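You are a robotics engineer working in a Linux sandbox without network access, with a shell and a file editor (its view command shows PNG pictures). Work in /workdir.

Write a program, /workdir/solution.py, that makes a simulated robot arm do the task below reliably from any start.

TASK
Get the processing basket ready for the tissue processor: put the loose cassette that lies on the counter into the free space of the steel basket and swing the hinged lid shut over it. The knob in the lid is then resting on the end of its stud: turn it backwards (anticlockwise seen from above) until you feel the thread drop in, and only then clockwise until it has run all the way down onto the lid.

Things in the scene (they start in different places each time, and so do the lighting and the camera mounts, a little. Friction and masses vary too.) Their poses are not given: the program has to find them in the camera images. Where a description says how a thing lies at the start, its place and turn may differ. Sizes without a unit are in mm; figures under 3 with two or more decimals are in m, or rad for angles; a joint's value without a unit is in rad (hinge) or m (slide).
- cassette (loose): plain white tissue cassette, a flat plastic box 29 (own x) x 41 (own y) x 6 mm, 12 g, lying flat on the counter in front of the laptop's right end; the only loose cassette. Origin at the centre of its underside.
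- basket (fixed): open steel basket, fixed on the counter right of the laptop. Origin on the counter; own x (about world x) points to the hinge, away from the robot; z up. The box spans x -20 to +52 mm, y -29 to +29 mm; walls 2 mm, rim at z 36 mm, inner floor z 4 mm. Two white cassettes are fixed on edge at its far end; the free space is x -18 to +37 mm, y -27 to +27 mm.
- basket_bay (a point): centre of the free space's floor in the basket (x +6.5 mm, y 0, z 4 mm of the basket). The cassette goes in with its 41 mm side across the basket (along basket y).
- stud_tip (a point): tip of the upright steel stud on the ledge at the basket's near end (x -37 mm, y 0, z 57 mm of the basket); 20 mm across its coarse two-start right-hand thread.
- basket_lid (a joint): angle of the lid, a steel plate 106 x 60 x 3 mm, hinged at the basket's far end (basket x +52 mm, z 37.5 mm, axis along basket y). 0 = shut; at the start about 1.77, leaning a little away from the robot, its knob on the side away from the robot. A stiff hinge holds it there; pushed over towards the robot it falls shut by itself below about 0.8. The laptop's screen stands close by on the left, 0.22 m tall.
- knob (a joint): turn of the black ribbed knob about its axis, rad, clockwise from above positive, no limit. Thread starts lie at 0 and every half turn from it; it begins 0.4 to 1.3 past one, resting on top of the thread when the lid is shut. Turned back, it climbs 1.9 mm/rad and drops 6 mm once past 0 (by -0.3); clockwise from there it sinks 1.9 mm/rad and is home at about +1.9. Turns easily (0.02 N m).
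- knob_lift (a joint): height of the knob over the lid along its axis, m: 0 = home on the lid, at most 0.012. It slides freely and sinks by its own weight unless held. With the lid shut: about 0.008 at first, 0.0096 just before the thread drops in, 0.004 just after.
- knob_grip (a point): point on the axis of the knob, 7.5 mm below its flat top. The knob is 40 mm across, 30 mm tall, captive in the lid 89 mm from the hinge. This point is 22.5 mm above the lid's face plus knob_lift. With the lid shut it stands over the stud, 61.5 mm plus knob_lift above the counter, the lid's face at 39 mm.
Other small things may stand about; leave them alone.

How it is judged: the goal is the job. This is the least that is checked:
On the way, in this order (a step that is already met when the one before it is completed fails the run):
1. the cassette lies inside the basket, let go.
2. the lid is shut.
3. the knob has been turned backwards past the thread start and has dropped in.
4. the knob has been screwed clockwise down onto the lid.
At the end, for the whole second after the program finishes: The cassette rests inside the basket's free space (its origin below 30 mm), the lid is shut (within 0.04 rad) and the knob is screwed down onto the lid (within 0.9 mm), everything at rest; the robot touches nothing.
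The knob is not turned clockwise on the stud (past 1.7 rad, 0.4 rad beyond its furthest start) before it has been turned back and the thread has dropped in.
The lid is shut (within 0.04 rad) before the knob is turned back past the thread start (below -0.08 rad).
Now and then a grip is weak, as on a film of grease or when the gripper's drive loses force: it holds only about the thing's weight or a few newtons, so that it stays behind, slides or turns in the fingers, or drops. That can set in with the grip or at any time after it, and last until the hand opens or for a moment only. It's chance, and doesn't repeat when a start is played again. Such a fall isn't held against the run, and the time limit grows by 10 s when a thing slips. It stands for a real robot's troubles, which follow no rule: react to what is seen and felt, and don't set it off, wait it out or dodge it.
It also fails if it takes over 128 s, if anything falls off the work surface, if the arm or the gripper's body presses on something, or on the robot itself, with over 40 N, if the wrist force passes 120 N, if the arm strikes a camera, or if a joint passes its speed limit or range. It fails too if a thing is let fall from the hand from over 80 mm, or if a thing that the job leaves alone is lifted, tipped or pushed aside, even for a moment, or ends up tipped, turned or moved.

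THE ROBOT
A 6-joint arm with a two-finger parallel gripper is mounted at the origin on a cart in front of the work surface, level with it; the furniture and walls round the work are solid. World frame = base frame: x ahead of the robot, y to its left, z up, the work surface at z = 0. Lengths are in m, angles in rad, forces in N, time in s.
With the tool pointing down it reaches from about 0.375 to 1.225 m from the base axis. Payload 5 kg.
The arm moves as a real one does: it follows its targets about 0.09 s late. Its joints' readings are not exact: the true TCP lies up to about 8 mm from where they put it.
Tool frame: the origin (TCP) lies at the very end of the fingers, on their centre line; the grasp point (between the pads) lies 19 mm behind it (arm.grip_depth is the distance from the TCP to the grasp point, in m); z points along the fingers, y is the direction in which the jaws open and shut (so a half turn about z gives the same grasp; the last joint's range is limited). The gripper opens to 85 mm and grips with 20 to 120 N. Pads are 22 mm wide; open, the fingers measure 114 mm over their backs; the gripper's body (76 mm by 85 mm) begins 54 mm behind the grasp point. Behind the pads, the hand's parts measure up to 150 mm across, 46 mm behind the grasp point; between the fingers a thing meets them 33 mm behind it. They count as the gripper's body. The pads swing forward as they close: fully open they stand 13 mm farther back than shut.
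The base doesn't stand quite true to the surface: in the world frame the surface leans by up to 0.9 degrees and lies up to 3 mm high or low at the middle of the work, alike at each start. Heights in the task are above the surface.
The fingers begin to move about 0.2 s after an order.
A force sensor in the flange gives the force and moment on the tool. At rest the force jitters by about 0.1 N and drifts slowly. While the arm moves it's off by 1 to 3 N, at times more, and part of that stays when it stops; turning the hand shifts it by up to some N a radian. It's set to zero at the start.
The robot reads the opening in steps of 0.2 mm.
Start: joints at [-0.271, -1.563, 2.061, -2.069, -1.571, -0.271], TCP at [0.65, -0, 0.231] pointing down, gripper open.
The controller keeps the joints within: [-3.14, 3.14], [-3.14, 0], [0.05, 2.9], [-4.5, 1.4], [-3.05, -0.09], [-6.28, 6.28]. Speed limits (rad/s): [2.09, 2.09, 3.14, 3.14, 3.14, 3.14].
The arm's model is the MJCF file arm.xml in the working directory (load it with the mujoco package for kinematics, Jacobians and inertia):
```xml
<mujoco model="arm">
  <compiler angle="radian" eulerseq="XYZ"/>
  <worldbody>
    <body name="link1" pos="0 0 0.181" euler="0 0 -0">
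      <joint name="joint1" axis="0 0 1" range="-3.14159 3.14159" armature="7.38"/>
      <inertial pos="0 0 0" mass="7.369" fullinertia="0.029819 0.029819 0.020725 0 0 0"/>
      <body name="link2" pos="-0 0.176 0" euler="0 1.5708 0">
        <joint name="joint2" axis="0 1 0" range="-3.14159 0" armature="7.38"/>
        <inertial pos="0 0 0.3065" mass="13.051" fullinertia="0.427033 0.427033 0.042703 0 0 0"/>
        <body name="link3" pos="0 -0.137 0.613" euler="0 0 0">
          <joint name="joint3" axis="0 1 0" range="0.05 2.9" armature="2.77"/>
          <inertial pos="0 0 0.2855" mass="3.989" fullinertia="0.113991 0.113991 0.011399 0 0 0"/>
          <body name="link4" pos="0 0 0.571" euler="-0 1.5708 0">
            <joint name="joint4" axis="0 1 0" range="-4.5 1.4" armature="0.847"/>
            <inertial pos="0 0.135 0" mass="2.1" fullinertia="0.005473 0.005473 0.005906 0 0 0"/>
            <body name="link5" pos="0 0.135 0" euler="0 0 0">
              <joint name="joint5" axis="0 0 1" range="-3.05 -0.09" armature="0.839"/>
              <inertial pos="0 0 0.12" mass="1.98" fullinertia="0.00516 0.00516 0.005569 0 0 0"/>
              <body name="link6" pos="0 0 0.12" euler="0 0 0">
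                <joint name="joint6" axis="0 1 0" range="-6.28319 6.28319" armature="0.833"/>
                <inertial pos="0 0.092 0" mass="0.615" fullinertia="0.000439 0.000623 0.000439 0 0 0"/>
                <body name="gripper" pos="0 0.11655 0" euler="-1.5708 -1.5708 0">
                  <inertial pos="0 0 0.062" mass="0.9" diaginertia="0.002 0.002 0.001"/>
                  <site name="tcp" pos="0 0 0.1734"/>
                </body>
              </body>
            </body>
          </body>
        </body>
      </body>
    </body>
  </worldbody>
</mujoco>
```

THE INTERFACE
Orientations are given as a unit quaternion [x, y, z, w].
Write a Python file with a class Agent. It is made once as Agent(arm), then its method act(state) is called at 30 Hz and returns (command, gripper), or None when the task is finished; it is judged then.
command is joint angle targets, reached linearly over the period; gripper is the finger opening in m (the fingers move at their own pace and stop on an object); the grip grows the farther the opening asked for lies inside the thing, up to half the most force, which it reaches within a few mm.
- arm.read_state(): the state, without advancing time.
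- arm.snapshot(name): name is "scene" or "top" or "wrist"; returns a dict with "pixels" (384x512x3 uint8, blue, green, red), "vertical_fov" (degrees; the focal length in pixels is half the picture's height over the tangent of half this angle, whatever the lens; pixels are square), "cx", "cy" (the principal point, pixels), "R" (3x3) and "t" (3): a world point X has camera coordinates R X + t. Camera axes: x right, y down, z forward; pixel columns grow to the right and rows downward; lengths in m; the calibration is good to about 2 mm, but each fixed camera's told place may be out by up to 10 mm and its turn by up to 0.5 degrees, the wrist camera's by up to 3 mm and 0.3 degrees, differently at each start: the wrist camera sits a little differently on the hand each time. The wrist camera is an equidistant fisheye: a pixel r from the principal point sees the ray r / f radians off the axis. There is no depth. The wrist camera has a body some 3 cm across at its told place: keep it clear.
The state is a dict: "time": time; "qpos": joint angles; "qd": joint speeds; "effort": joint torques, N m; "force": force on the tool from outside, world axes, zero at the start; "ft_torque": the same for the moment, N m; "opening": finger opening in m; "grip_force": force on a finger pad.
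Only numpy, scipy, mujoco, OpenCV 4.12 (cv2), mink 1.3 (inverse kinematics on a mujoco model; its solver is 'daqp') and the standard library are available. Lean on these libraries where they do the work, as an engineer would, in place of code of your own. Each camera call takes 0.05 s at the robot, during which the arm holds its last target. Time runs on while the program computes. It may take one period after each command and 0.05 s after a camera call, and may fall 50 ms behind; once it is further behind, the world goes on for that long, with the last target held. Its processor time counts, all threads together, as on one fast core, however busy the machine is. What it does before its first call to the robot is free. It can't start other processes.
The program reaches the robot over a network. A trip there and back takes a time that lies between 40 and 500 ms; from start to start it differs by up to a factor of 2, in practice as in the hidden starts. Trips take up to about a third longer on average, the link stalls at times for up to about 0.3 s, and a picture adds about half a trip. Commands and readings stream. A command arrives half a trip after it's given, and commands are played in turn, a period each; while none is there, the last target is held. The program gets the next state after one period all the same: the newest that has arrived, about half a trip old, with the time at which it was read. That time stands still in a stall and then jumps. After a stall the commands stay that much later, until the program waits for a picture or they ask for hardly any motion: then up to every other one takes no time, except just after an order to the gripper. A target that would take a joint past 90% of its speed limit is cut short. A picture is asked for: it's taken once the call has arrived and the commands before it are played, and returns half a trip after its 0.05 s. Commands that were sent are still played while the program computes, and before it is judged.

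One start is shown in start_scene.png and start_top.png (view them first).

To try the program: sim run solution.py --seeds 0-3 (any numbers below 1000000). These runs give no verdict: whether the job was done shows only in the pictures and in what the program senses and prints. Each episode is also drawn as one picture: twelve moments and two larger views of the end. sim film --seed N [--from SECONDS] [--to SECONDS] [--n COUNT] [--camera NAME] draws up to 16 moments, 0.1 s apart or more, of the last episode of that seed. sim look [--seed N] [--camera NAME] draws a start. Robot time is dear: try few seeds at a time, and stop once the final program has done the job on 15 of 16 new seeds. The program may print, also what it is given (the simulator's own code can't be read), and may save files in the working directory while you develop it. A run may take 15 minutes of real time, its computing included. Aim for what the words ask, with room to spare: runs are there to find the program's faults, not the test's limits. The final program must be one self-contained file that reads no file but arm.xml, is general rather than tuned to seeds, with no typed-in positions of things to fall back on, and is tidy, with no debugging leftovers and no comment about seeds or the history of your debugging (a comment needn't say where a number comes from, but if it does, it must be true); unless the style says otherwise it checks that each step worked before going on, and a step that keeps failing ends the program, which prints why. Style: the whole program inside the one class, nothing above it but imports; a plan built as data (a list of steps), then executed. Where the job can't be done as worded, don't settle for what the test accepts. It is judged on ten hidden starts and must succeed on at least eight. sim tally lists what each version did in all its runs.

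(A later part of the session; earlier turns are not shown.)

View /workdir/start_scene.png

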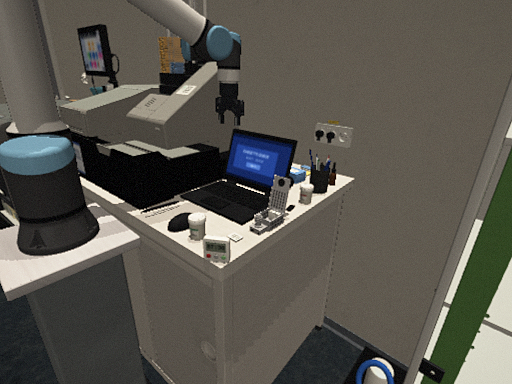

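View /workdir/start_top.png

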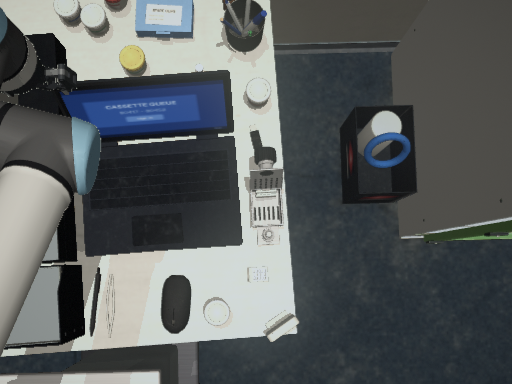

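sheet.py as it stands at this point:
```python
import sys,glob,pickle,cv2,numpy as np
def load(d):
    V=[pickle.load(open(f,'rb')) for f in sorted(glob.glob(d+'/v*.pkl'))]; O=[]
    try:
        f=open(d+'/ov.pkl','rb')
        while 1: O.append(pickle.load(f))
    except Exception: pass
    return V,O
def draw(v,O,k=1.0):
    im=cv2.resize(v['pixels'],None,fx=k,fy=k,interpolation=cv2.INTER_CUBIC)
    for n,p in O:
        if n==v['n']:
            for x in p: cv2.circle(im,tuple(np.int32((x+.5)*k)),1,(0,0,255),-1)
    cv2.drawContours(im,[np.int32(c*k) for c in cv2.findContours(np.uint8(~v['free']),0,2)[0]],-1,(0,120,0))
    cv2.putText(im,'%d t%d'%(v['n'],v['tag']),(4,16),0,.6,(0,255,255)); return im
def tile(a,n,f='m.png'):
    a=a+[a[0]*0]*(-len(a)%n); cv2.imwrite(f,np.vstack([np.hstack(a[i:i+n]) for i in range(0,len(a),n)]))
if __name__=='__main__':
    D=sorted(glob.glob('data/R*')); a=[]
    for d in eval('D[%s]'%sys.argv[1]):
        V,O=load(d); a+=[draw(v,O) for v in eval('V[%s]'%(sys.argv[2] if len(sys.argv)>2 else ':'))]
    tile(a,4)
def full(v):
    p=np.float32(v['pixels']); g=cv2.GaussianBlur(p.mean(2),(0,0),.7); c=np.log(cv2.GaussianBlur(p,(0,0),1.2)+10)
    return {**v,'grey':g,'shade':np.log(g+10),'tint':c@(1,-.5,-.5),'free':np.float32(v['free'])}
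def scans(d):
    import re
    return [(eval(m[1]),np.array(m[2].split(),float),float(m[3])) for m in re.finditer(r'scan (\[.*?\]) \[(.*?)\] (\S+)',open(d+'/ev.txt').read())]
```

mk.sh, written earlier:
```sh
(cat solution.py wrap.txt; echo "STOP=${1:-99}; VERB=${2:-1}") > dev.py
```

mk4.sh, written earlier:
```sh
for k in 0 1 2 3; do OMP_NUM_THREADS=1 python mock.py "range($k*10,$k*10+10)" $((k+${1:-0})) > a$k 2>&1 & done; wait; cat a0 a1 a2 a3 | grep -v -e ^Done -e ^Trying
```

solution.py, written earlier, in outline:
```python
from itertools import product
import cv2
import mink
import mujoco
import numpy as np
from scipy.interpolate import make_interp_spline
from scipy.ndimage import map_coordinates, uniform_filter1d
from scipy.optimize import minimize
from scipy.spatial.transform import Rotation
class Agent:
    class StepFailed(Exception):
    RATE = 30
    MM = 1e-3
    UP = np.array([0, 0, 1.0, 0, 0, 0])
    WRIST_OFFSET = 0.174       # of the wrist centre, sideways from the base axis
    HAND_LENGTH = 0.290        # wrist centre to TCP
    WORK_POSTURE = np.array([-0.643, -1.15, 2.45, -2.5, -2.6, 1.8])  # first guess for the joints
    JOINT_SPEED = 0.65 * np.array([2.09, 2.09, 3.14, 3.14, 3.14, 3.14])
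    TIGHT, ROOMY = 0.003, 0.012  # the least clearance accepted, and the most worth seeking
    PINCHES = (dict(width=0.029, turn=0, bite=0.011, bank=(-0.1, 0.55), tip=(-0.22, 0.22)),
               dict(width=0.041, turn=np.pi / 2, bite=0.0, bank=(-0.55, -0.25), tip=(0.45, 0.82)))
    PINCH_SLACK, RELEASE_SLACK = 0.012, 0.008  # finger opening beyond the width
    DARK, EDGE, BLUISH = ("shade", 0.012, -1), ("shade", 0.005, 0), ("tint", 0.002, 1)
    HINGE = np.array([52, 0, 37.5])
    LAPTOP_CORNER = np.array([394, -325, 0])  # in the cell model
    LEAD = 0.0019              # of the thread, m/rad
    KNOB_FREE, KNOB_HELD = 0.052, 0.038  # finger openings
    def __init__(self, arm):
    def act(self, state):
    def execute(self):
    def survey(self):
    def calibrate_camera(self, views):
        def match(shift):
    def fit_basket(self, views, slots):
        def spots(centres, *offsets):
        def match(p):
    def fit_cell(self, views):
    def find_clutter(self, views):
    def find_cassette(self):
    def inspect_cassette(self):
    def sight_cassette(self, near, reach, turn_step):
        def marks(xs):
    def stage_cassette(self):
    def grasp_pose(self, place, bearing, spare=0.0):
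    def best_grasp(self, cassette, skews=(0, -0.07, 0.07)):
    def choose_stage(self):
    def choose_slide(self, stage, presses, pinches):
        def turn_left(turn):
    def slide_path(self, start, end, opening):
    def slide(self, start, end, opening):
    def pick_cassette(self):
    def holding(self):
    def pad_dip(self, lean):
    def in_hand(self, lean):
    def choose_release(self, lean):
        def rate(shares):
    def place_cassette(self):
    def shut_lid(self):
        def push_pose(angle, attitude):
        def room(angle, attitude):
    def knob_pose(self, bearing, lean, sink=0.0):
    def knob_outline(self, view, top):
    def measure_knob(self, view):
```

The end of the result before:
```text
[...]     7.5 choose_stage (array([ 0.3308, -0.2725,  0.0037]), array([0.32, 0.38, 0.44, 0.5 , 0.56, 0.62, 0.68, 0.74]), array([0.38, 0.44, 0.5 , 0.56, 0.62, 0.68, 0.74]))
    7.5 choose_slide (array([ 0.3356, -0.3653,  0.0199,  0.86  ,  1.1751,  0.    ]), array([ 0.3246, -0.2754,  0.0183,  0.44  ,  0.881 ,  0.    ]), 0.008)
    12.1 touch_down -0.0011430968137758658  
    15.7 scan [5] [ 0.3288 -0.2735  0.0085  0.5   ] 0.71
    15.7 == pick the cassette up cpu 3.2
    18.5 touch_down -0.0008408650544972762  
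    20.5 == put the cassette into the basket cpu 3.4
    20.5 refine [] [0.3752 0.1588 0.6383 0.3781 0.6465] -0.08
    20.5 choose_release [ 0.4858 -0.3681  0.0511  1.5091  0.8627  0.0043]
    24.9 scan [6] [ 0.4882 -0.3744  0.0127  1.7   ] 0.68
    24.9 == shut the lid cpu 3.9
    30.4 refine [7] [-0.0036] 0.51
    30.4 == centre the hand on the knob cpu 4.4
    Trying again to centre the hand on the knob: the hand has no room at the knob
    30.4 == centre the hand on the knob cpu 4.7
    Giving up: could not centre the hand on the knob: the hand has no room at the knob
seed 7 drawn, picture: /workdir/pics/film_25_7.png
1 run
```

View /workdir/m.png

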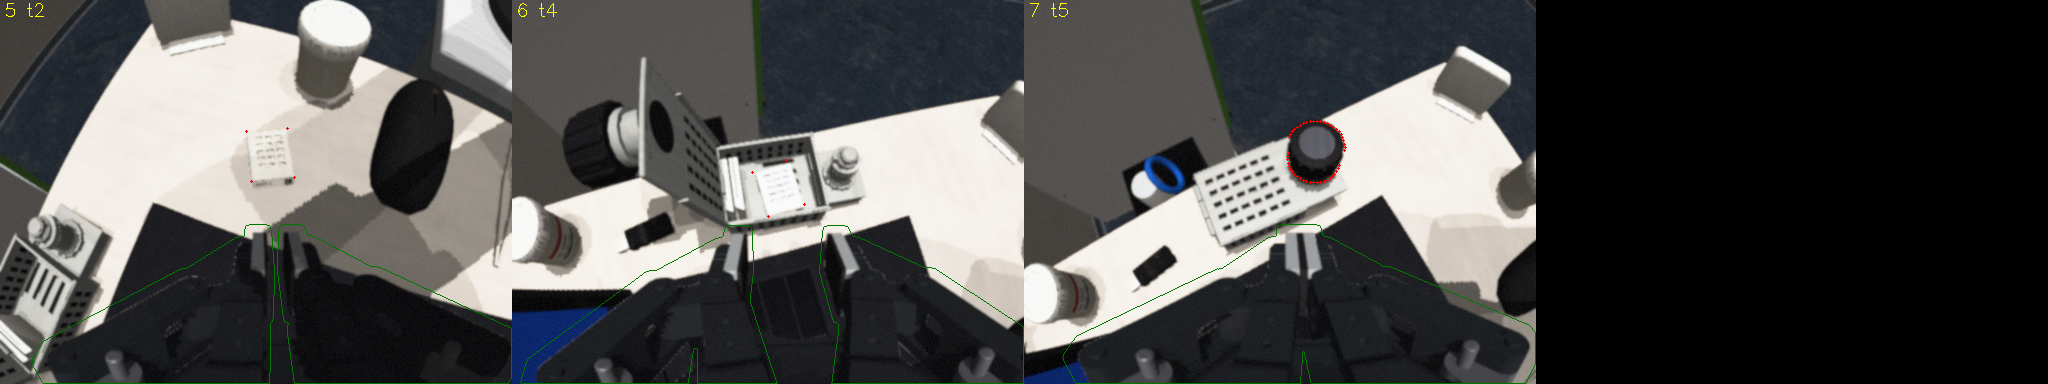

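```bash
cd /workdir; cat > k1.py <<'E'
from sheet import *; from solution import *; import re
a=Agent(None); d=sorted(glob.glob('data/R*'))[-1]; V,O=load(d)
b=np.array(re.search(r'refine \[1\] \[(.*?)\]',open(d+'/ev.txt').read())[1].split(),float); a.basket=b[:4]; o=[]
for v in (V[1],V[6]):
    c=a.from_basket(a.from_lid((-89,0,1.5),b[4])); ax=a.from_basket(a.from_lid((-89,0,1001.5),b[4]))-c; s=np.cross(ax,v['eye']-c); s/=np.linalg.norm(s); print(np.degrees(np.arccos(ax@(v['eye']-c)/np.linalg.norm(v['eye']-c))))
    X=c+np.arange(.05,-.01,-.0001)[:,None,None]*ax+np.arange(-.03,.03,.0001)[None,:,None]*s; p=np.float32(a.project(v,X))
    r=cv2.remap(np.uint8(255*(v['pixels']/255)**.6),p[...,0],p[...,1],cv2.INTER_CUBIC); r[::100,::4]=(0,0,255); r[::4,::100]=(0,0,255); o.append(r)
v=V[7]; r=cv2.resize(np.uint8(255*(v['pixels'][102:202,242:342]/255)**.6),None,fx=6,fy=6,interpolation=cv2.INTER_CUBIC)
for rad,z,c in ((20,77,(0,0,255)),(20,56,(0,255,0)),(16,77,(255,0,0))):
    for p in a.project(v,a.from_basket(np.c_[a.circle(rad)+(-37,0),np.full(32,z)])): cv2.circle(r,tuple(np.int32((p-(242,102)+.5)*6)),1,c,-1)
tile(o+[r],3)
E
python k1.py; sim film --seed 7 --from 25 --to 30 --n 12 --camera wrist
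```

View /workdir/m.png

View /workdir/pics/part_4_7.png

```text
117.75923417970684
113.33144685057052
picture: /workdir/pics/part_4_7.png
```

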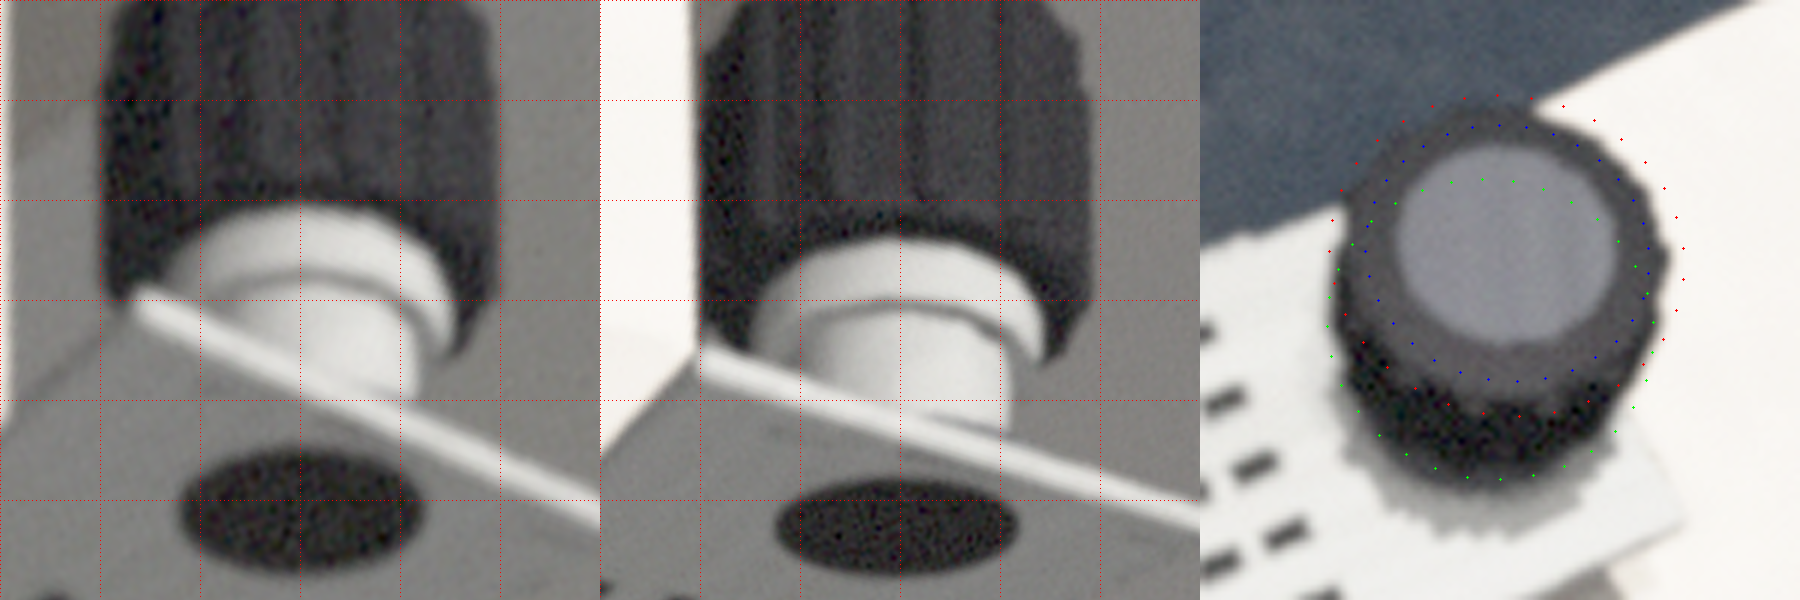

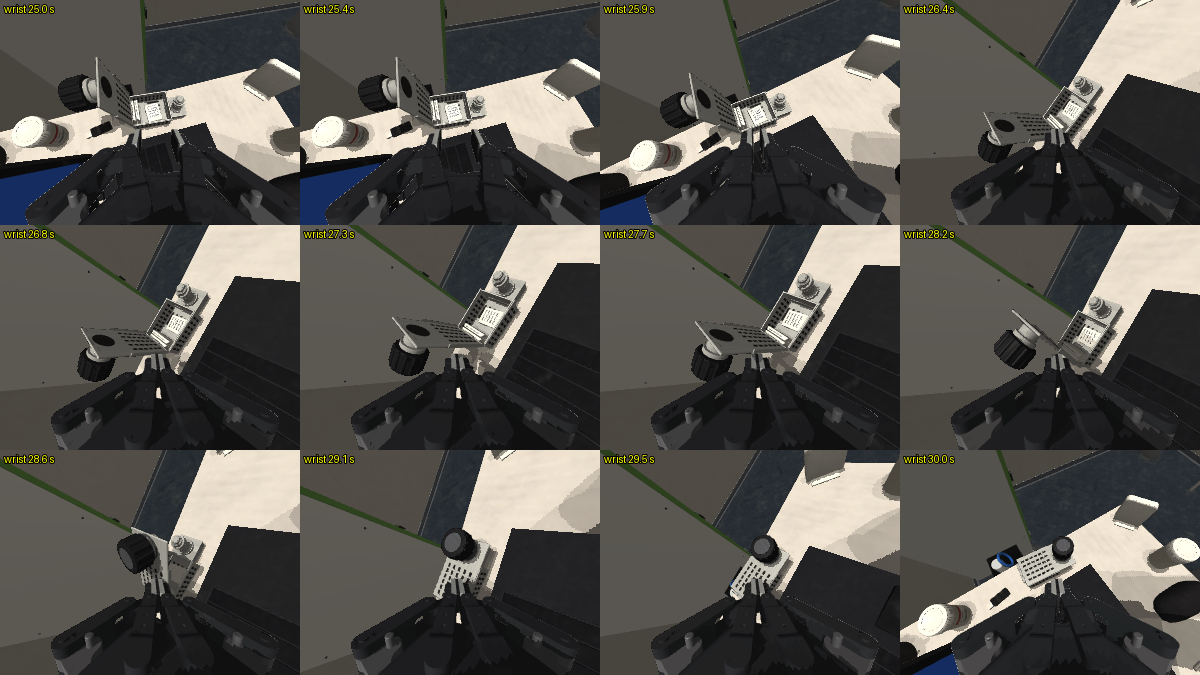

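```bash
cd /workdir && wc solution.py && sed -n 1,520p solution.py
```

```bash
cd /workdir && sed -n '521,$p' solution.py
```

```bash
cd /workdir && cat ed.py mk.sh wrap.txt mock.py mk4.sh q1.py sheet.py lg.py; ls; sim tally | tail -30
```

```text
  972  5791 51770 solution.py
from itertools import product

import cv2
import mink
import mujoco
import numpy as np
from scipy.interpolate import make_interp_spline
from scipy.ndimage import map_coordinates, uniform_filter1d
from scipy.optimize import minimize
from scipy.spatial.transform import Rotation


class Agent:
    """Loads the cassette into the basket, shuts the lid and screws the knob down.

    The cassette printer stands in the way of the robot's shoulder, so the base cannot turn far
    enough to hold the hand upright over the work. The hand leans in from the laptop's side
    instead, and its poses are chosen against a clearance model of the arm and the cell.

    A pose is (x, y, z, bearing, lean, roll): the TCP, the compass direction from the TCP to the
    wrist, the hand's angle from upright, and its turn about its own axis (0: jaws level, camera
    on top). Shapes are given in mm; everything else is in m, rad, N and s.
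    """

    class StepFailed(Exception):
        """A step did not do what it should; the message says why."""

    RATE = 30
    MM = 1e-3
    UP = np.array([0, 0, 1.0, 0, 0, 0])

    WRIST_OFFSET = 0.174       # of the wrist centre, sideways from the base axis
    HAND_LENGTH = 0.290        # wrist centre to TCP
    WORK_POSTURE = np.array([-0.643, -1.15, 2.45, -2.5, -2.6, 1.8])  # first guess for the joints
    JOINT_SPEED = 0.65 * np.array([2.09, 2.09, 3.14, 3.14, 3.14, 3.14])
    TIGHT, ROOMY = 0.003, 0.012  # the least clearance accepted, and the most worth seeking

    # Ways to pinch the cassette, the gentler first: the width between the pads, the turn from
    # the hand's bearing to the cassette's length, how far off its middle the pads bite, and the
    # bank (about its length) and tip (about its width) from which it lands flat when let go.
    PINCHES = (dict(width=0.029, turn=0, bite=0.011, bank=(-0.1, 0.55), tip=(-0.22, 0.22)),
               dict(width=0.041, turn=np.pi / 2, bite=0.0, bank=(-0.55, -0.25), tip=(0.45, 0.82)))
    PINCH_SLACK, RELEASE_SLACK = 0.012, 0.008  # finger opening beyond the width
    # Cues for outlines: picture plane, slope that counts as an edge, and whether the inside is
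    # higher (1), lower (-1) or either (0). White plastic is a shade bluer than the counter.
    DARK, EDGE, BLUISH = ("shade", 0.012, -1), ("shade", 0.005, 0), ("tint", 0.002, 1)
    HINGE = np.array([52, 0, 37.5])
    LAPTOP_CORNER = np.array([394, -325, 0])  # in the cell model
    LEAD = 0.0019              # of the thread, m/rad
    KNOB_FREE, KNOB_HELD = 0.052, 0.038  # finger openings

    def __init__(self, arm):
        cv2.setNumThreads(1)
        self.arm = arm
        spec = mujoco.MjSpec.from_file("arm.xml")
        self.chain = mink.Configuration(spec.compile())
        self.tcp_task = mink.FrameTask("tcp", "site", position_cost=1.0, orientation_cost=1.0)
        self.model = self.build_clearance_model(spec)
        self.data = mujoco.MjData(self.model)

        self.state = self.joints = self.pose = None
        self.opening = 0.085
        self.camera_shift = np.zeros(3)  # true minus told place of the wrist camera, tool axes
        self.load = None                 # cassette's place and turn in the tool frame, if moved
        self.top_view = self.corner = self.basket = self.lid_angle = None
        self.cassette = self.pinch = self.knob = self.stroke = None

        # A step that fails sends the plan back to "retry" (by default to itself).
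        self.plan = [
            dict(name="survey the counter", do=self.survey, tries=2),
            dict(name="find the cassette", do=self.find_cassette, tries=2),
            dict(name="slide the cassette within reach", do=self.stage_cassette, tries=3,
                 retry="find the cassette"),
            dict(name="pick the cassette up", do=self.pick_cassette, tries=4,
                 retry="find the cassette"),
            dict(name="put the cassette into the basket", do=self.place_cassette, tries=3,
                 retry="find the cassette"),
            dict(name="shut the lid", do=self.shut_lid, tries=2),
            dict(name="centre the hand on the knob", do=self.centre_on_knob, tries=2),
            dict(name="turn the knob back until it drops in", do=self.find_thread, tries=2),
            dict(name="screw the knob down", do=self.screw_down, tries=2),
            dict(name="withdraw", do=self.withdraw, tries=2),
        ]
        self.commands = self.execute()

    def act(self, state):
        self.state = state
        return next(self.commands, None)

    def execute(self):
        self.joints = np.array(self.state["qpos"])
        place, turn = self.tool_frame(self.joints)
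        self.pose = np.r_[place, np.arctan2(turn[1, 0], turn[0, 0]) + np.pi, 0, 0]
        names = [step["name"] for step in self.plan]
        failures = dict.fromkeys(names, 0)
        index = 0
        while index < len(self.plan):
            step, name = self.plan[index], names[index]
            try:
                yield from step["do"]()
                index += 1
            except self.StepFailed as why:
                failures[name] += 1
                if failures[name] == step["tries"]:
                    print(f"Giving up: could not {name}: {why}")
                    return
                print(f"Trying again to {name}: {why}")
                index = names.index(step.get("retry", name))
        print("Done: cassette in the basket, lid shut, knob screwed down")

    # ------------------------------------------------------------------ steps: survey

    def survey(self):
        """Find the basket, the laptop's corner and the clutter; calibrate the wrist camera."""
        top = self.top_view = yield from self.look("top")
        middle = top["eye"] + top["R"][2] * (0.004 - top["eye"][2]) / top["R"][2, 2]
        slots = [self.rectangle(25, 3) + (6, y) for y in np.linspace(-22.5, 22.5, 6)]
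        rough, score = self.scan([top], middle, 0.25, slots, np.linspace(-0.2, 0.2, 5), [self.DARK])
        self.require(score > 0.3, "no basket in the top picture")
        self.basket, self.lid_angle = rough - (0, 0, 0.004, 0), 1.77
        self.place_basket()

        yield from self.move(self.pose + (-0.03, -0.05, 0.08, 0, 0, 0), margin=None, speed=0.3)
        yield from self.travel(self.basket_view())
        views = [(yield from self.look())]
        self.corner = self.LAPTOP_CORNER * self.MM
        yield from self.travel(self.counter_view())
        views.append((yield from self.look()))
        self.calibrate_camera(views)
        self.fit_basket(views, slots)
        self.fit_cell(views)
        top["eye"] = top["eye"] + self.basket[:3] + (0, 0, 0.004) - rough[:3]
        self.find_clutter([top, views[1]])

    def calibrate_camera(self, views):
        """Find where the wrist camera really sits from the outline of the dark finger pads."""
        half = self.state["opening"] / 2 / self.MM
        tip = self.pad_reach(self.state["opening"]) / self.MM
        pairs = []
        for side, u in product((1, -1), np.linspace(0, 1, 6)):
            inner, gap = side * (half + 0.3), side * (half - 0.7)
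            back = side * (half + 0.5 + 5.5 * u)
            pairs += [[(16 * u - 8, inner, tip - 0.3), (16 * u - 8, gap, tip + 0.3)],
                      [(-11, inner, tip - 4 - 12 * u), (-11, gap, tip - 4 - 12 * u)],
                      [(10.2, back, tip - 2.2), (11.1, back, tip - 1.8)]]
        pairs = np.array(pairs) * self.MM

        def match(shift):
            return np.mean([self.contrast(v, v["tcp"] + (pairs - shift) @ v["turn"].T, False)
                            for v in views])

        starts = product(np.linspace(-0.003, 0.003, 5), repeat=3)
        shift, score = self.refine(match, starts, [self.MM] * 3)
        self.require(score > 0.1 and np.abs(shift).max() < 0.007, "the finger pads are not seen")
        self.camera_shift = self.camera_shift + shift
        for view in views:
            view["eye"] = view["eye"] + view["turn"] @ shift

    def fit_basket(self, views, slots):
        """Fit the basket's pose and the lid's angle to their dark slots and holes."""
        def spots(centres, *offsets):
            return [[c, np.add(c, np.multiply(o, s))]
                    for c, o, s in product(centres, offsets, (1, -1))]

        rows = (-22.5, -13.5, -4.5, 4.5)
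        body = np.array(
            spots(product(np.linspace(-4, 16, 6), rows, [4.3]), (0, 3, 0))
            + [[(6 + 11.5 * s, y, 4.3), (6 + 13.5 * s, y, 4.3)] for y in rows for s in (1, -1)]
            + spots(product(range(-12, 37, 8), [-27], (12.5, 24.5)), (3, 0, 0), (0, 0, 6)))
        lid = np.array(
            spots(product(np.linspace(-57.5, -10, 6), range(-20, 21, 10), [-1.5]),
                  (4.7, 0, 0), (0, 3, 0))
            + [[(x * r - 89, y * r, -1.5) for r in (10.5, 12.5)] for x, y in self.circle(1)])

        def match(p):
            pairs = self.from_basket(np.r_[body, self.from_lid(lid, p[4])], p[:4])
            return self.contrast(views[0], pairs)

        floor, _ = self.scan(views[:1], self.basket[:3] + (0, 0, 0.004), 0.035, slots[:4],
                             self.basket[3] + np.linspace(-0.1, 0.1, 11), [self.DARK])
        ray = (views[0]["eye"] - floor[:3]) / (views[0]["eye"] - floor[:3])[2]
        starts = [np.r_[floor[:3] + ray * z + (0, y, -0.004), floor[3], angle] for y, z, angle in
                  product((-0.009, 0, 0.009), np.linspace(-0.01, 0.01, 7), np.linspace(1.65, 1.89, 9))]
        best, score = self.refine(match, starts, [self.MM] * 3 + [0.02] * 2)
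        self.require(score > 0.15, "the open basket is not seen from the wrist")
        self.basket, self.lid_angle = best[:4], best[4]
        self.place_basket()

    def fit_cell(self, views):
        """Shift the model of the furniture onto the laptop's corner as the wrist sees it."""
        front, side = np.array([-0.047, 1, 0]), np.array([1, 0.047, 0])
        pairs = np.array([[along * d + across * s + (0, 0, 18) for s in (0.8, -0.8)]
                          for along, across in ((front, side), (side, front))
                          for d in range(5, 60, 4)]) * self.MM
        height = self.basket[2]
        best, score = self.refine(
            lambda p: np.mean([self.contrast(v, pairs + np.r_[p, height]) for v in views]),
            self.corner[:2] + list(product(np.linspace(-0.012, 0.012, 9), repeat=2)), [self.MM] * 2)
        self.require(score > 0.1, "the laptop's corner is not where the cell model has it")
        self.corner = np.r_[best, height]
        self.put("cell", self.corner - self.LAPTOP_CORNER * self.MM)

    def find_clutter(self, views):
        """Enter the specimen jar and the mouse into the clearance model if they are near."""
        drop = np.array([0, 0, 0.057])
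        jar, score = self.scan(views, self.corner + drop + (-0.09, 0.02, 0), 0.12,
                               [self.circle(23.5)], [0], [self.EDGE])
        if score > 0.2:
            self.put("jar", jar[:3] - drop)
        drop = np.array([0, 0, 0.015])
        mouse, score = self.scan(views[:1], self.corner + drop + (-0.1, 0.13, 0), 0.12,
                                 [self.circle(1) * (57, 31)], np.linspace(-0.6, 0.6, 7),
                                 [self.DARK], step=0.003)
        if score > 0.3:
            self.put("mouse", mouse[:3] - drop, Rotation.from_euler("z", mouse[3]))

    # ------------------------------------------------------------------ steps: cassette

    def find_cassette(self):
        """Search the counter in front of the laptop's right end."""
        self.load = None
        yield from self.travel(self.counter_view())
        self.cassette, _ = yield from self.sight_cassette(self.corner + (-0.06, 0.005, 0), 0.09, 0.1)
        yield from self.inspect_cassette()

    def inspect_cassette(self):
        """Measure the cassette's place and heading from close by."""
        yield from self.travel(self.view_of(self.cassette[:3], (0.4, 0.55, 0.7, 0.85, 1.0), 0.07, 0.055))
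        self.cassette, score = yield from self.sight_cassette(self.cassette[:3], 0.02, 0.05)
        self.require(score > 0.3, "the cassette is not seen")

    def sight_cassette(self, near, reach, turn_step):
        view = yield from self.look()
        self.mask_out(view, np.flatnonzero(self.model.geom_bodyid == self.model.body("basket").id))
        face, score = self.scan([view], near + (0, 0, 0.006), reach, [self.rectangle(37, 29)],
                                np.arange(0, np.pi, turn_step), [self.EDGE, self.BLUISH])

        # The top face stops 4 mm short of the end that has the printed bevel, and its dimples
        # run close to the other end.
        def marks(xs):
            lines = [[(x, y, 0) for y in range(-11, 12)] for x in xs]
            shade, _ = self.sample(view, self.from_basket(lines, face), "shade")
            return np.abs(np.diff(shade)).clip(0, 0.01).mean()

        dimples, label = np.arange(11, 15), np.array([19.5, 20.5])
        bevel = np.tanh(1500 * (marks(-dimples) - marks(dimples)) + 200 * (marks(label) - marks(-label)))
        return np.r_[self.from_basket((2 * bevel, 0, -6), face), face[3]], score

    def stage_cassette(self):
        """Slide and turn the cassette under the fingertips until the jaws can pinch it."""
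        for self.pinch in self.PINCHES:
            if self.choose_release(lean=0.8) is not None:
                break
        else:
            raise self.StepFailed("the hand has no room over the basket")
        stage = self.choose_stage()
        for _ in range(6):
            if self.best_grasp(self.cassette)[0] > 1.5 * self.TIGHT:
                return
            yield from self.slide(*self.choose_slide(*stage))
            yield from self.inspect_cassette()
        raise self.StepFailed("the cassette does not come to lie where it can be pinched")

    def grasp_pose(self, place, bearing, spare=0.0):
        edge = place + self.pinch["bite"] * self.heading(bearing)
        return self.pose_on(edge, bearing, 0, self.pinch["width"] + self.PINCH_SLACK, spare)

    def best_grasp(self, cassette, skews=(0, -0.07, 0.07)):
        """Clearance and pose of the best pinch, with the pads down on the counter."""
        options = []
        for skew, spare in product(skews, (0.08, 0)):
            pose = self.grasp_pose(cassette[:3], (cassette[3] - self.pinch["turn"]) % np.pi + skew, spare)
            room = self.room(pose, self.pinch["width"] + self.PINCH_SLACK) if pose[4] < 1 else -1
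            options.append((min(room, 3 * self.TIGHT) - 0.01 * abs(skew), pose))
        return max(options, key=lambda option: option[0])

    def choose_stage(self):
        """The roomiest spot on the counter, and the bearings for pressing and pinching there."""
        bearings = np.arange(0.08, 1.05, 0.06)
        stages = []
        for x, y in product((-0.075, -0.062, -0.05), np.linspace(0.015, 0.095, 5)):
            spot = self.corner + (x, y, 0)
            if min(self.cassette_room(np.r_[spot, turn]) for turn in range(3)) > 0.015:
                presses = [b for b in bearings if self.room(
                    self.pose_on(spot + (0, 0, 0.006), b, 0, 0.008), 0.008) > 2 * self.TIGHT]
                pinches = [b for b in presses if self.best_grasp(
                    np.r_[spot, b + self.pinch["turn"]], [0])[0] > 2.3 * self.TIGHT]
                if pinches:
                    stages.append((spot, np.array(presses), np.array(pinches)))
        self.require(stages, "there is no room on the counter to pinch the cassette")
        return max(stages, key=lambda stage: len(stage[1]) + len(stage[2]))

    def choose_slide(self, stage, presses, pinches):
        """Start pose, end pose and finger opening of the slide that leaves least still to turn."""
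        def turn_left(turn):
            off = self.cassette[3] + turn - self.pinch["turn"] - np.median(pinches)
            off = abs((off + np.pi / 2) % np.pi - np.pi / 2)
            return 0.2 * off + max(0, off - np.ptp(pinches) / 2)

        top = self.cassette[:3] + (0, 0, 0.006)
        spots = Rotation.from_euler("z", self.cassette[3]).apply(
            list(product((-0.0165, -0.008, 0, 0.008, 0.0165), (-0.0105, 0, 0.0105), [0])))
        spots = spots[spots @ self.heading(self.WORK_POSTURE[0] + np.pi / 2) > -0.002]

        # Both fingertips can turn the cassette; one rolled corner only draws it, but fits
        # where they do not.
        options = []
        for spot, bearing, (roll, opening) in product(spots, np.arange(0.08, 1.15, 0.06),
                                                      ((0, 0.008), (-0.4, 0))):
            start = self.pose_on(top + spot, bearing, roll, opening)
            room = self.room(start, opening)
            if room > self.TIGHT:
                ends = [np.median(presses)] if roll else sorted(
                    presses, key=lambda end: turn_left(end - bearing))[:3]
                for end in ends:
                    turn = 0 if roll else end - bearing
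                    cost = turn_left(turn) + 12 * np.linalg.norm(spot) - 50 * min(room, 0.009)
                    options.append((cost - 0.2 * roll, start, spot, end, turn, opening))
        for _, start, spot, bearing, turn, opening in sorted(options, key=lambda o: o[0])[:150]:
            point = stage + Rotation.from_euler("z", turn).apply(spot)
            end = self.pose_on(np.r_[point[:2], top[2]], bearing, start[5], opening)
            if all(self.room(pose, opening) > self.TIGHT for pose in self.slide_path(start, end, opening)):
                return start, end, opening
        raise self.StepFailed("no fingertip reaches the cassette past the printer and the basket")

    def slide_path(self, start, end, opening):
        """Poses that carry the fingertips' lowest point straight from start to end."""
        a, b = (p[:3] + self.lowest_point(p, opening) for p in (start, end))
        return [self.pose_on(a + u * (b - a), start[3] + u * u * (end[3] - start[3]), start[5], opening)
                for u in np.linspace(0, 1, 13)]

    def slide(self, start, end, opening):
        self.opening = opening
        rise = yield from self.touch_down(start)
        path = [pose + (rise - 0.0008) * self.UP for pose in self.slide_path(start, end, opening)]
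        lift = 0
        for pose in self.smooth(path, speed=0.05, turn_rate=0.5):
            lift += 0.00009 * (self.state["grip_force"] - 7) / self.RATE  # 7 N on each pad
            self.pose = pose + max(lift, -0.0015) * self.UP
            yield self.step_to(self.pose)
        turn = 0 if start[5] else end[3] - start[3]
        a, b = (p[:3] + self.lowest_point(p, opening) for p in (start, end))
        place = b + Rotation.from_euler("z", turn).apply(self.cassette[:3] - a)
        self.cassette = np.r_[place, self.cassette[3] + turn]

    def pick_cassette(self):
        _, grasp = self.best_grasp(self.cassette)
        self.opening = self.pinch["width"] + self.PINCH_SLACK
        rise = yield from self.touch_down(grasp)
        yield from self.move(grasp + (rise + 0.0006 + self.pad_dip(grasp[4])) * self.UP, margin=None)
        yield from self.grip(self.pinch["width"] - 0.004)
        yield from self.move(self.pose + 0.02 * self.UP, speed=0.06, margin=None)
        yield from self.settle()
        if not self.holding():
            yield from self.grip(self.pinch["width"] + self.PINCH_SLACK)
            raise self.StepFailed("the cassette is not between the fingers")
        self.load = self.in_hand(grasp[4])

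    def holding(self):
        return self.state["grip_force"] > 1 or self.state["opening"] > self.opening + 0.0005

    def pad_dip(self, lean):
        """How far the pads swing down as they close on the cassette."""
        width = self.pinch["width"]
        return (self.pad_reach(width) - self.pad_reach(width + self.PINCH_SLACK)) * np.cos(lean)

    def in_hand(self, lean):
        """The cassette's place and turn in the tool frame once pinched at this lean."""
        pose = np.array([0, 0, 0, 0, lean, 0])
        place = self.lowest_point(pose, self.pinch["width"]) - (self.pinch["bite"], 0, 0.0006)
        to_tool = self.attitude(pose).inv()
        return to_tool.apply(place), to_tool * Rotation.from_euler("z", self.pinch["turn"])

    def choose_release(self, lean):
        """The pose that holds the cassette lowest, squarest and most level in the bay, or None."""
        load = self.in_hand(lean)
        corners = list(product((-20.5, 20.5), (-14.5, 14.5), (0, 6)))
        low, high = np.transpose([(-0.15, 0.25), self.pinch["bank"], self.pinch["tip"], (0, 1), (20, 48)])

        def rate(shares):
            skew, bank, tip, along, height = low + np.clip(shares, 0, 1) * (high - low)
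            turn = Rotation.from_euler("ZYX", [np.pi / 2 - skew, tip, bank])
            least, most = turn.apply(corners).min(axis=0), turn.apply(corners).max(axis=0)
            place = (np.interp(along, (0, 1), (-14 - least[0], 34 - most[0])),
                     23.5 - most[1], height - least[2])
            hand = Rotation.from_euler("z", self.basket[3]) * turn * load[1].inv()
            pose = self.as_pose(self.from_basket(place) - hand.apply(load[0]), hand.as_matrix())
            room = self.room(pose, self.pinch["width"] + self.RELEASE_SLACK, load)
            cost = height + 40 * abs(skew) + 20 * (abs(bank) + abs(tip)) + 10 * abs(along - 0.5)
            return -cost / 500 - 20 * max(0, 1.3 * self.TIGHT - room), pose, room

        thirds = (0.2, 0.5, 0.8)
        best, _ = self.refine(lambda shares: rate(shares)[0],
                              product((0.2, 0.5), thirds, thirds, (0.1, 0.5), (0.6, 0.9)), [0.1] * 5)
        _, pose, room = rate(best)
        return pose if room > self.TIGHT else None

    def place_cassette(self):
        release = self.choose_release(self.pose[4])
        if release is None:
            yield from self.move(self.pose - 0.019 * self.UP, speed=0.04, margin=None)
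        else:
            yield from self.travel(release, (0, 0, 0.015))
        yield from self.hold(0.2)
        yield from self.grip(self.pinch["width"] + self.RELEASE_SLACK)
        self.load = None
        self.require(release is not None, "the hand has no room over the basket")
        yield from self.travel(self.view_of(self.from_basket((8, 0, 4)), (1.2, 1.35), 0.06, 0.09))
        view = yield from self.look()
        found, score = self.scan([view], self.from_basket((9.5, 0, 9)), 0.014,
                                 [self.rectangle(38, 29)], np.arange(0, np.pi, 0.1), [self.EDGE])
        self.require(score > 0.15, "the cassette is not seen on the basket's floor")

    # ------------------------------------------------------------------ steps: lid

    def shut_lid(self):
        """Push the lid over from behind, below the knob, until it falls shut."""
        def push_pose(angle, attitude):
            pose = np.r_[0, 0, 0, attitude]
            pad = self.from_basket(self.from_lid((-46, 26, 23), angle))
            pose[:3] = pad + self.attitude(pose).apply((0, 0, 0.01))
            return pose

        def room(angle, attitude):
            self.place_basket(angle)
            offsets = [(0, 0, 0), *(approach if angle == self.lid_angle else [])]
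            return min(self.room(push_pose(angle, attitude) + np.r_[o, 0, 0, 0], 0) for o in offsets)

        approach = Rotation.from_euler("z", self.basket[3]).apply([(-0.04, 0.024, 0), (0, 0.02, 0)])
        angles = np.linspace(self.lid_angle, 0.25, 9)
        attitudes = list(product(np.arange(0.85, 1.9, 0.1), (0.75, 0.82, 0.89, 0.96), [-1.0]))
        keys = [max(attitudes, key=lambda a: min(room(angle, a), 0.006) - 0.001 * abs(a[0] - 1.3))
                for angle in angles[::4]]
        arc = list(zip(angles, make_interp_spline((0, 4, 8), keys, k=1)(range(9))))
        clearance = min(room(*point) for point in arc)
        self.place_basket()
        self.require(clearance > self.TIGHT, "the hand has no room behind the lid")

        self.opening = 0
        yield from self.travel(push_pose(*arc[0]), *approach)
        yield from self.move(*(push_pose(*point) for point in arc), speed=0.07, margin=None)
        self.place_basket(0)
        yield from self.travel(self.view_of(self.from_basket((-20, 0, 50)), (0.9, 1.1), 0.07, 0.07))
        view = yield from self.look()
        self.knob = self.from_basket((-37, 0, 77))
        self.measure_knob(view)
        self.require(self.knob[2] - self.basket[2] < 0.082, "the lid is not down")

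    # ------------------------------------------------------------------ steps: knob

    def knob_pose(self, bearing, lean, sink=0.0):
        """The pose that has the pads on either side of the knob's upper part."""
        pose = np.r_[self.knob - (0, 0, 0.009 + sink), bearing, lean, 0]
        pose[:3] += self.attitude(pose).apply((0, 0, 0.011))
        return pose

    def knob_outline(self, view, top):
        """Point pairs astride the knob's outline: its far top edge and near bottom edge."""
        away = top[:2] - view["eye"][:2]
        return top + self.MM * np.array([[(*(ray * r), 0 if ray @ away > 0 else -21)
                                          for r in (18.7, 20.3)] for ray in self.circle(1, 48)])

    def measure_knob(self, view):
        """Update the height of the knob's top; returns how far it has sunk."""
        outline = self.knob_outline(view, self.knob)
        (rise,), score = self.refine(lambda p: self.contrast(view, outline + (0, 0, p[0])),
                                     np.arange(-0.009, 0.009, 0.001)[:, None], [self.MM])
        self.require(score > 0.08, "the knob is not seen over the stud")
        self.knob[2] += rise
        return -rise

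    def centre_on_knob(self):
        """Choose the widest swing about the knob, and sight the knob from both its ends."""
        swings = []
        for lean in np.arange(0.8, 1.35, 0.06):
            free = []
            for bearing in np.arange(0.2, 1.7, 0.05):
                if self.room(self.knob_pose(bearing, lean, 0.009), self.KNOB_FREE) > 0.004:
                    free.append(bearing)
                elif free:
                    break
            if free:
                swings.append((free[0], free[-1], lean))
        self.require(swings, "the hand has no room at the knob")
        low, high, lean = self.stroke = max(swings, key=lambda s: s[1] - s[0] - 0.4 * s[2])

        self.opening = self.KNOB_FREE
        yield from self.travel(self.knob_pose(high, lean), (0, 0, 0.025))
        views = [(yield from self.look())]
        yield from self.swing(low)
        views.append((yield from self.look()))
        outlines = [self.knob_outline(view, self.knob) for view in views]
        shift, score = self.refine(
            lambda p: np.mean([self.contrast(v, o + p) for v, o in zip(views, outlines)]),
            product((-0.002, 0, 0.002), repeat=3), [self.MM] * 3)
        self.require(score > 0.08 and np.abs(shift).max() < 0.006, "the knob is not over the stud")
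        self.knob += shift
        self.measure_knob(views[1])

    def swing(self, bearing, lead=0.0, until=None):
        """Swing the hand about the knob's axis to a bearing, rising by lead per radian."""
        start = self.pose[3]
        path = [self.knob_pose(b, self.stroke[2], lead * (start - b))
                for b in np.linspace(start, bearing, 9)]
        return (yield from self.move(*path[1:], margin=None, until=until,
                                     turn_rate=0.8 if lead else 1.5))

    def release_knob(self):
        """Let go and look, always from the same bearing; returns how far the knob has sunk."""
        yield from self.grip(self.KNOB_FREE)
        yield from self.swing(self.stroke[0])
        return self.measure_knob((yield from self.look()))

    def find_thread(self):
        """Turn back a stroke at a time, pressing on the knob after each to feel it give."""
        low, high, _ = self.stroke
        for _ in range(int(np.ceil(1.7 / (high - low))) + 1):
            yield from self.grip(self.KNOB_HELD)
            yield from self.swing(high, self.LEAD)
            yield from self.settle()
```

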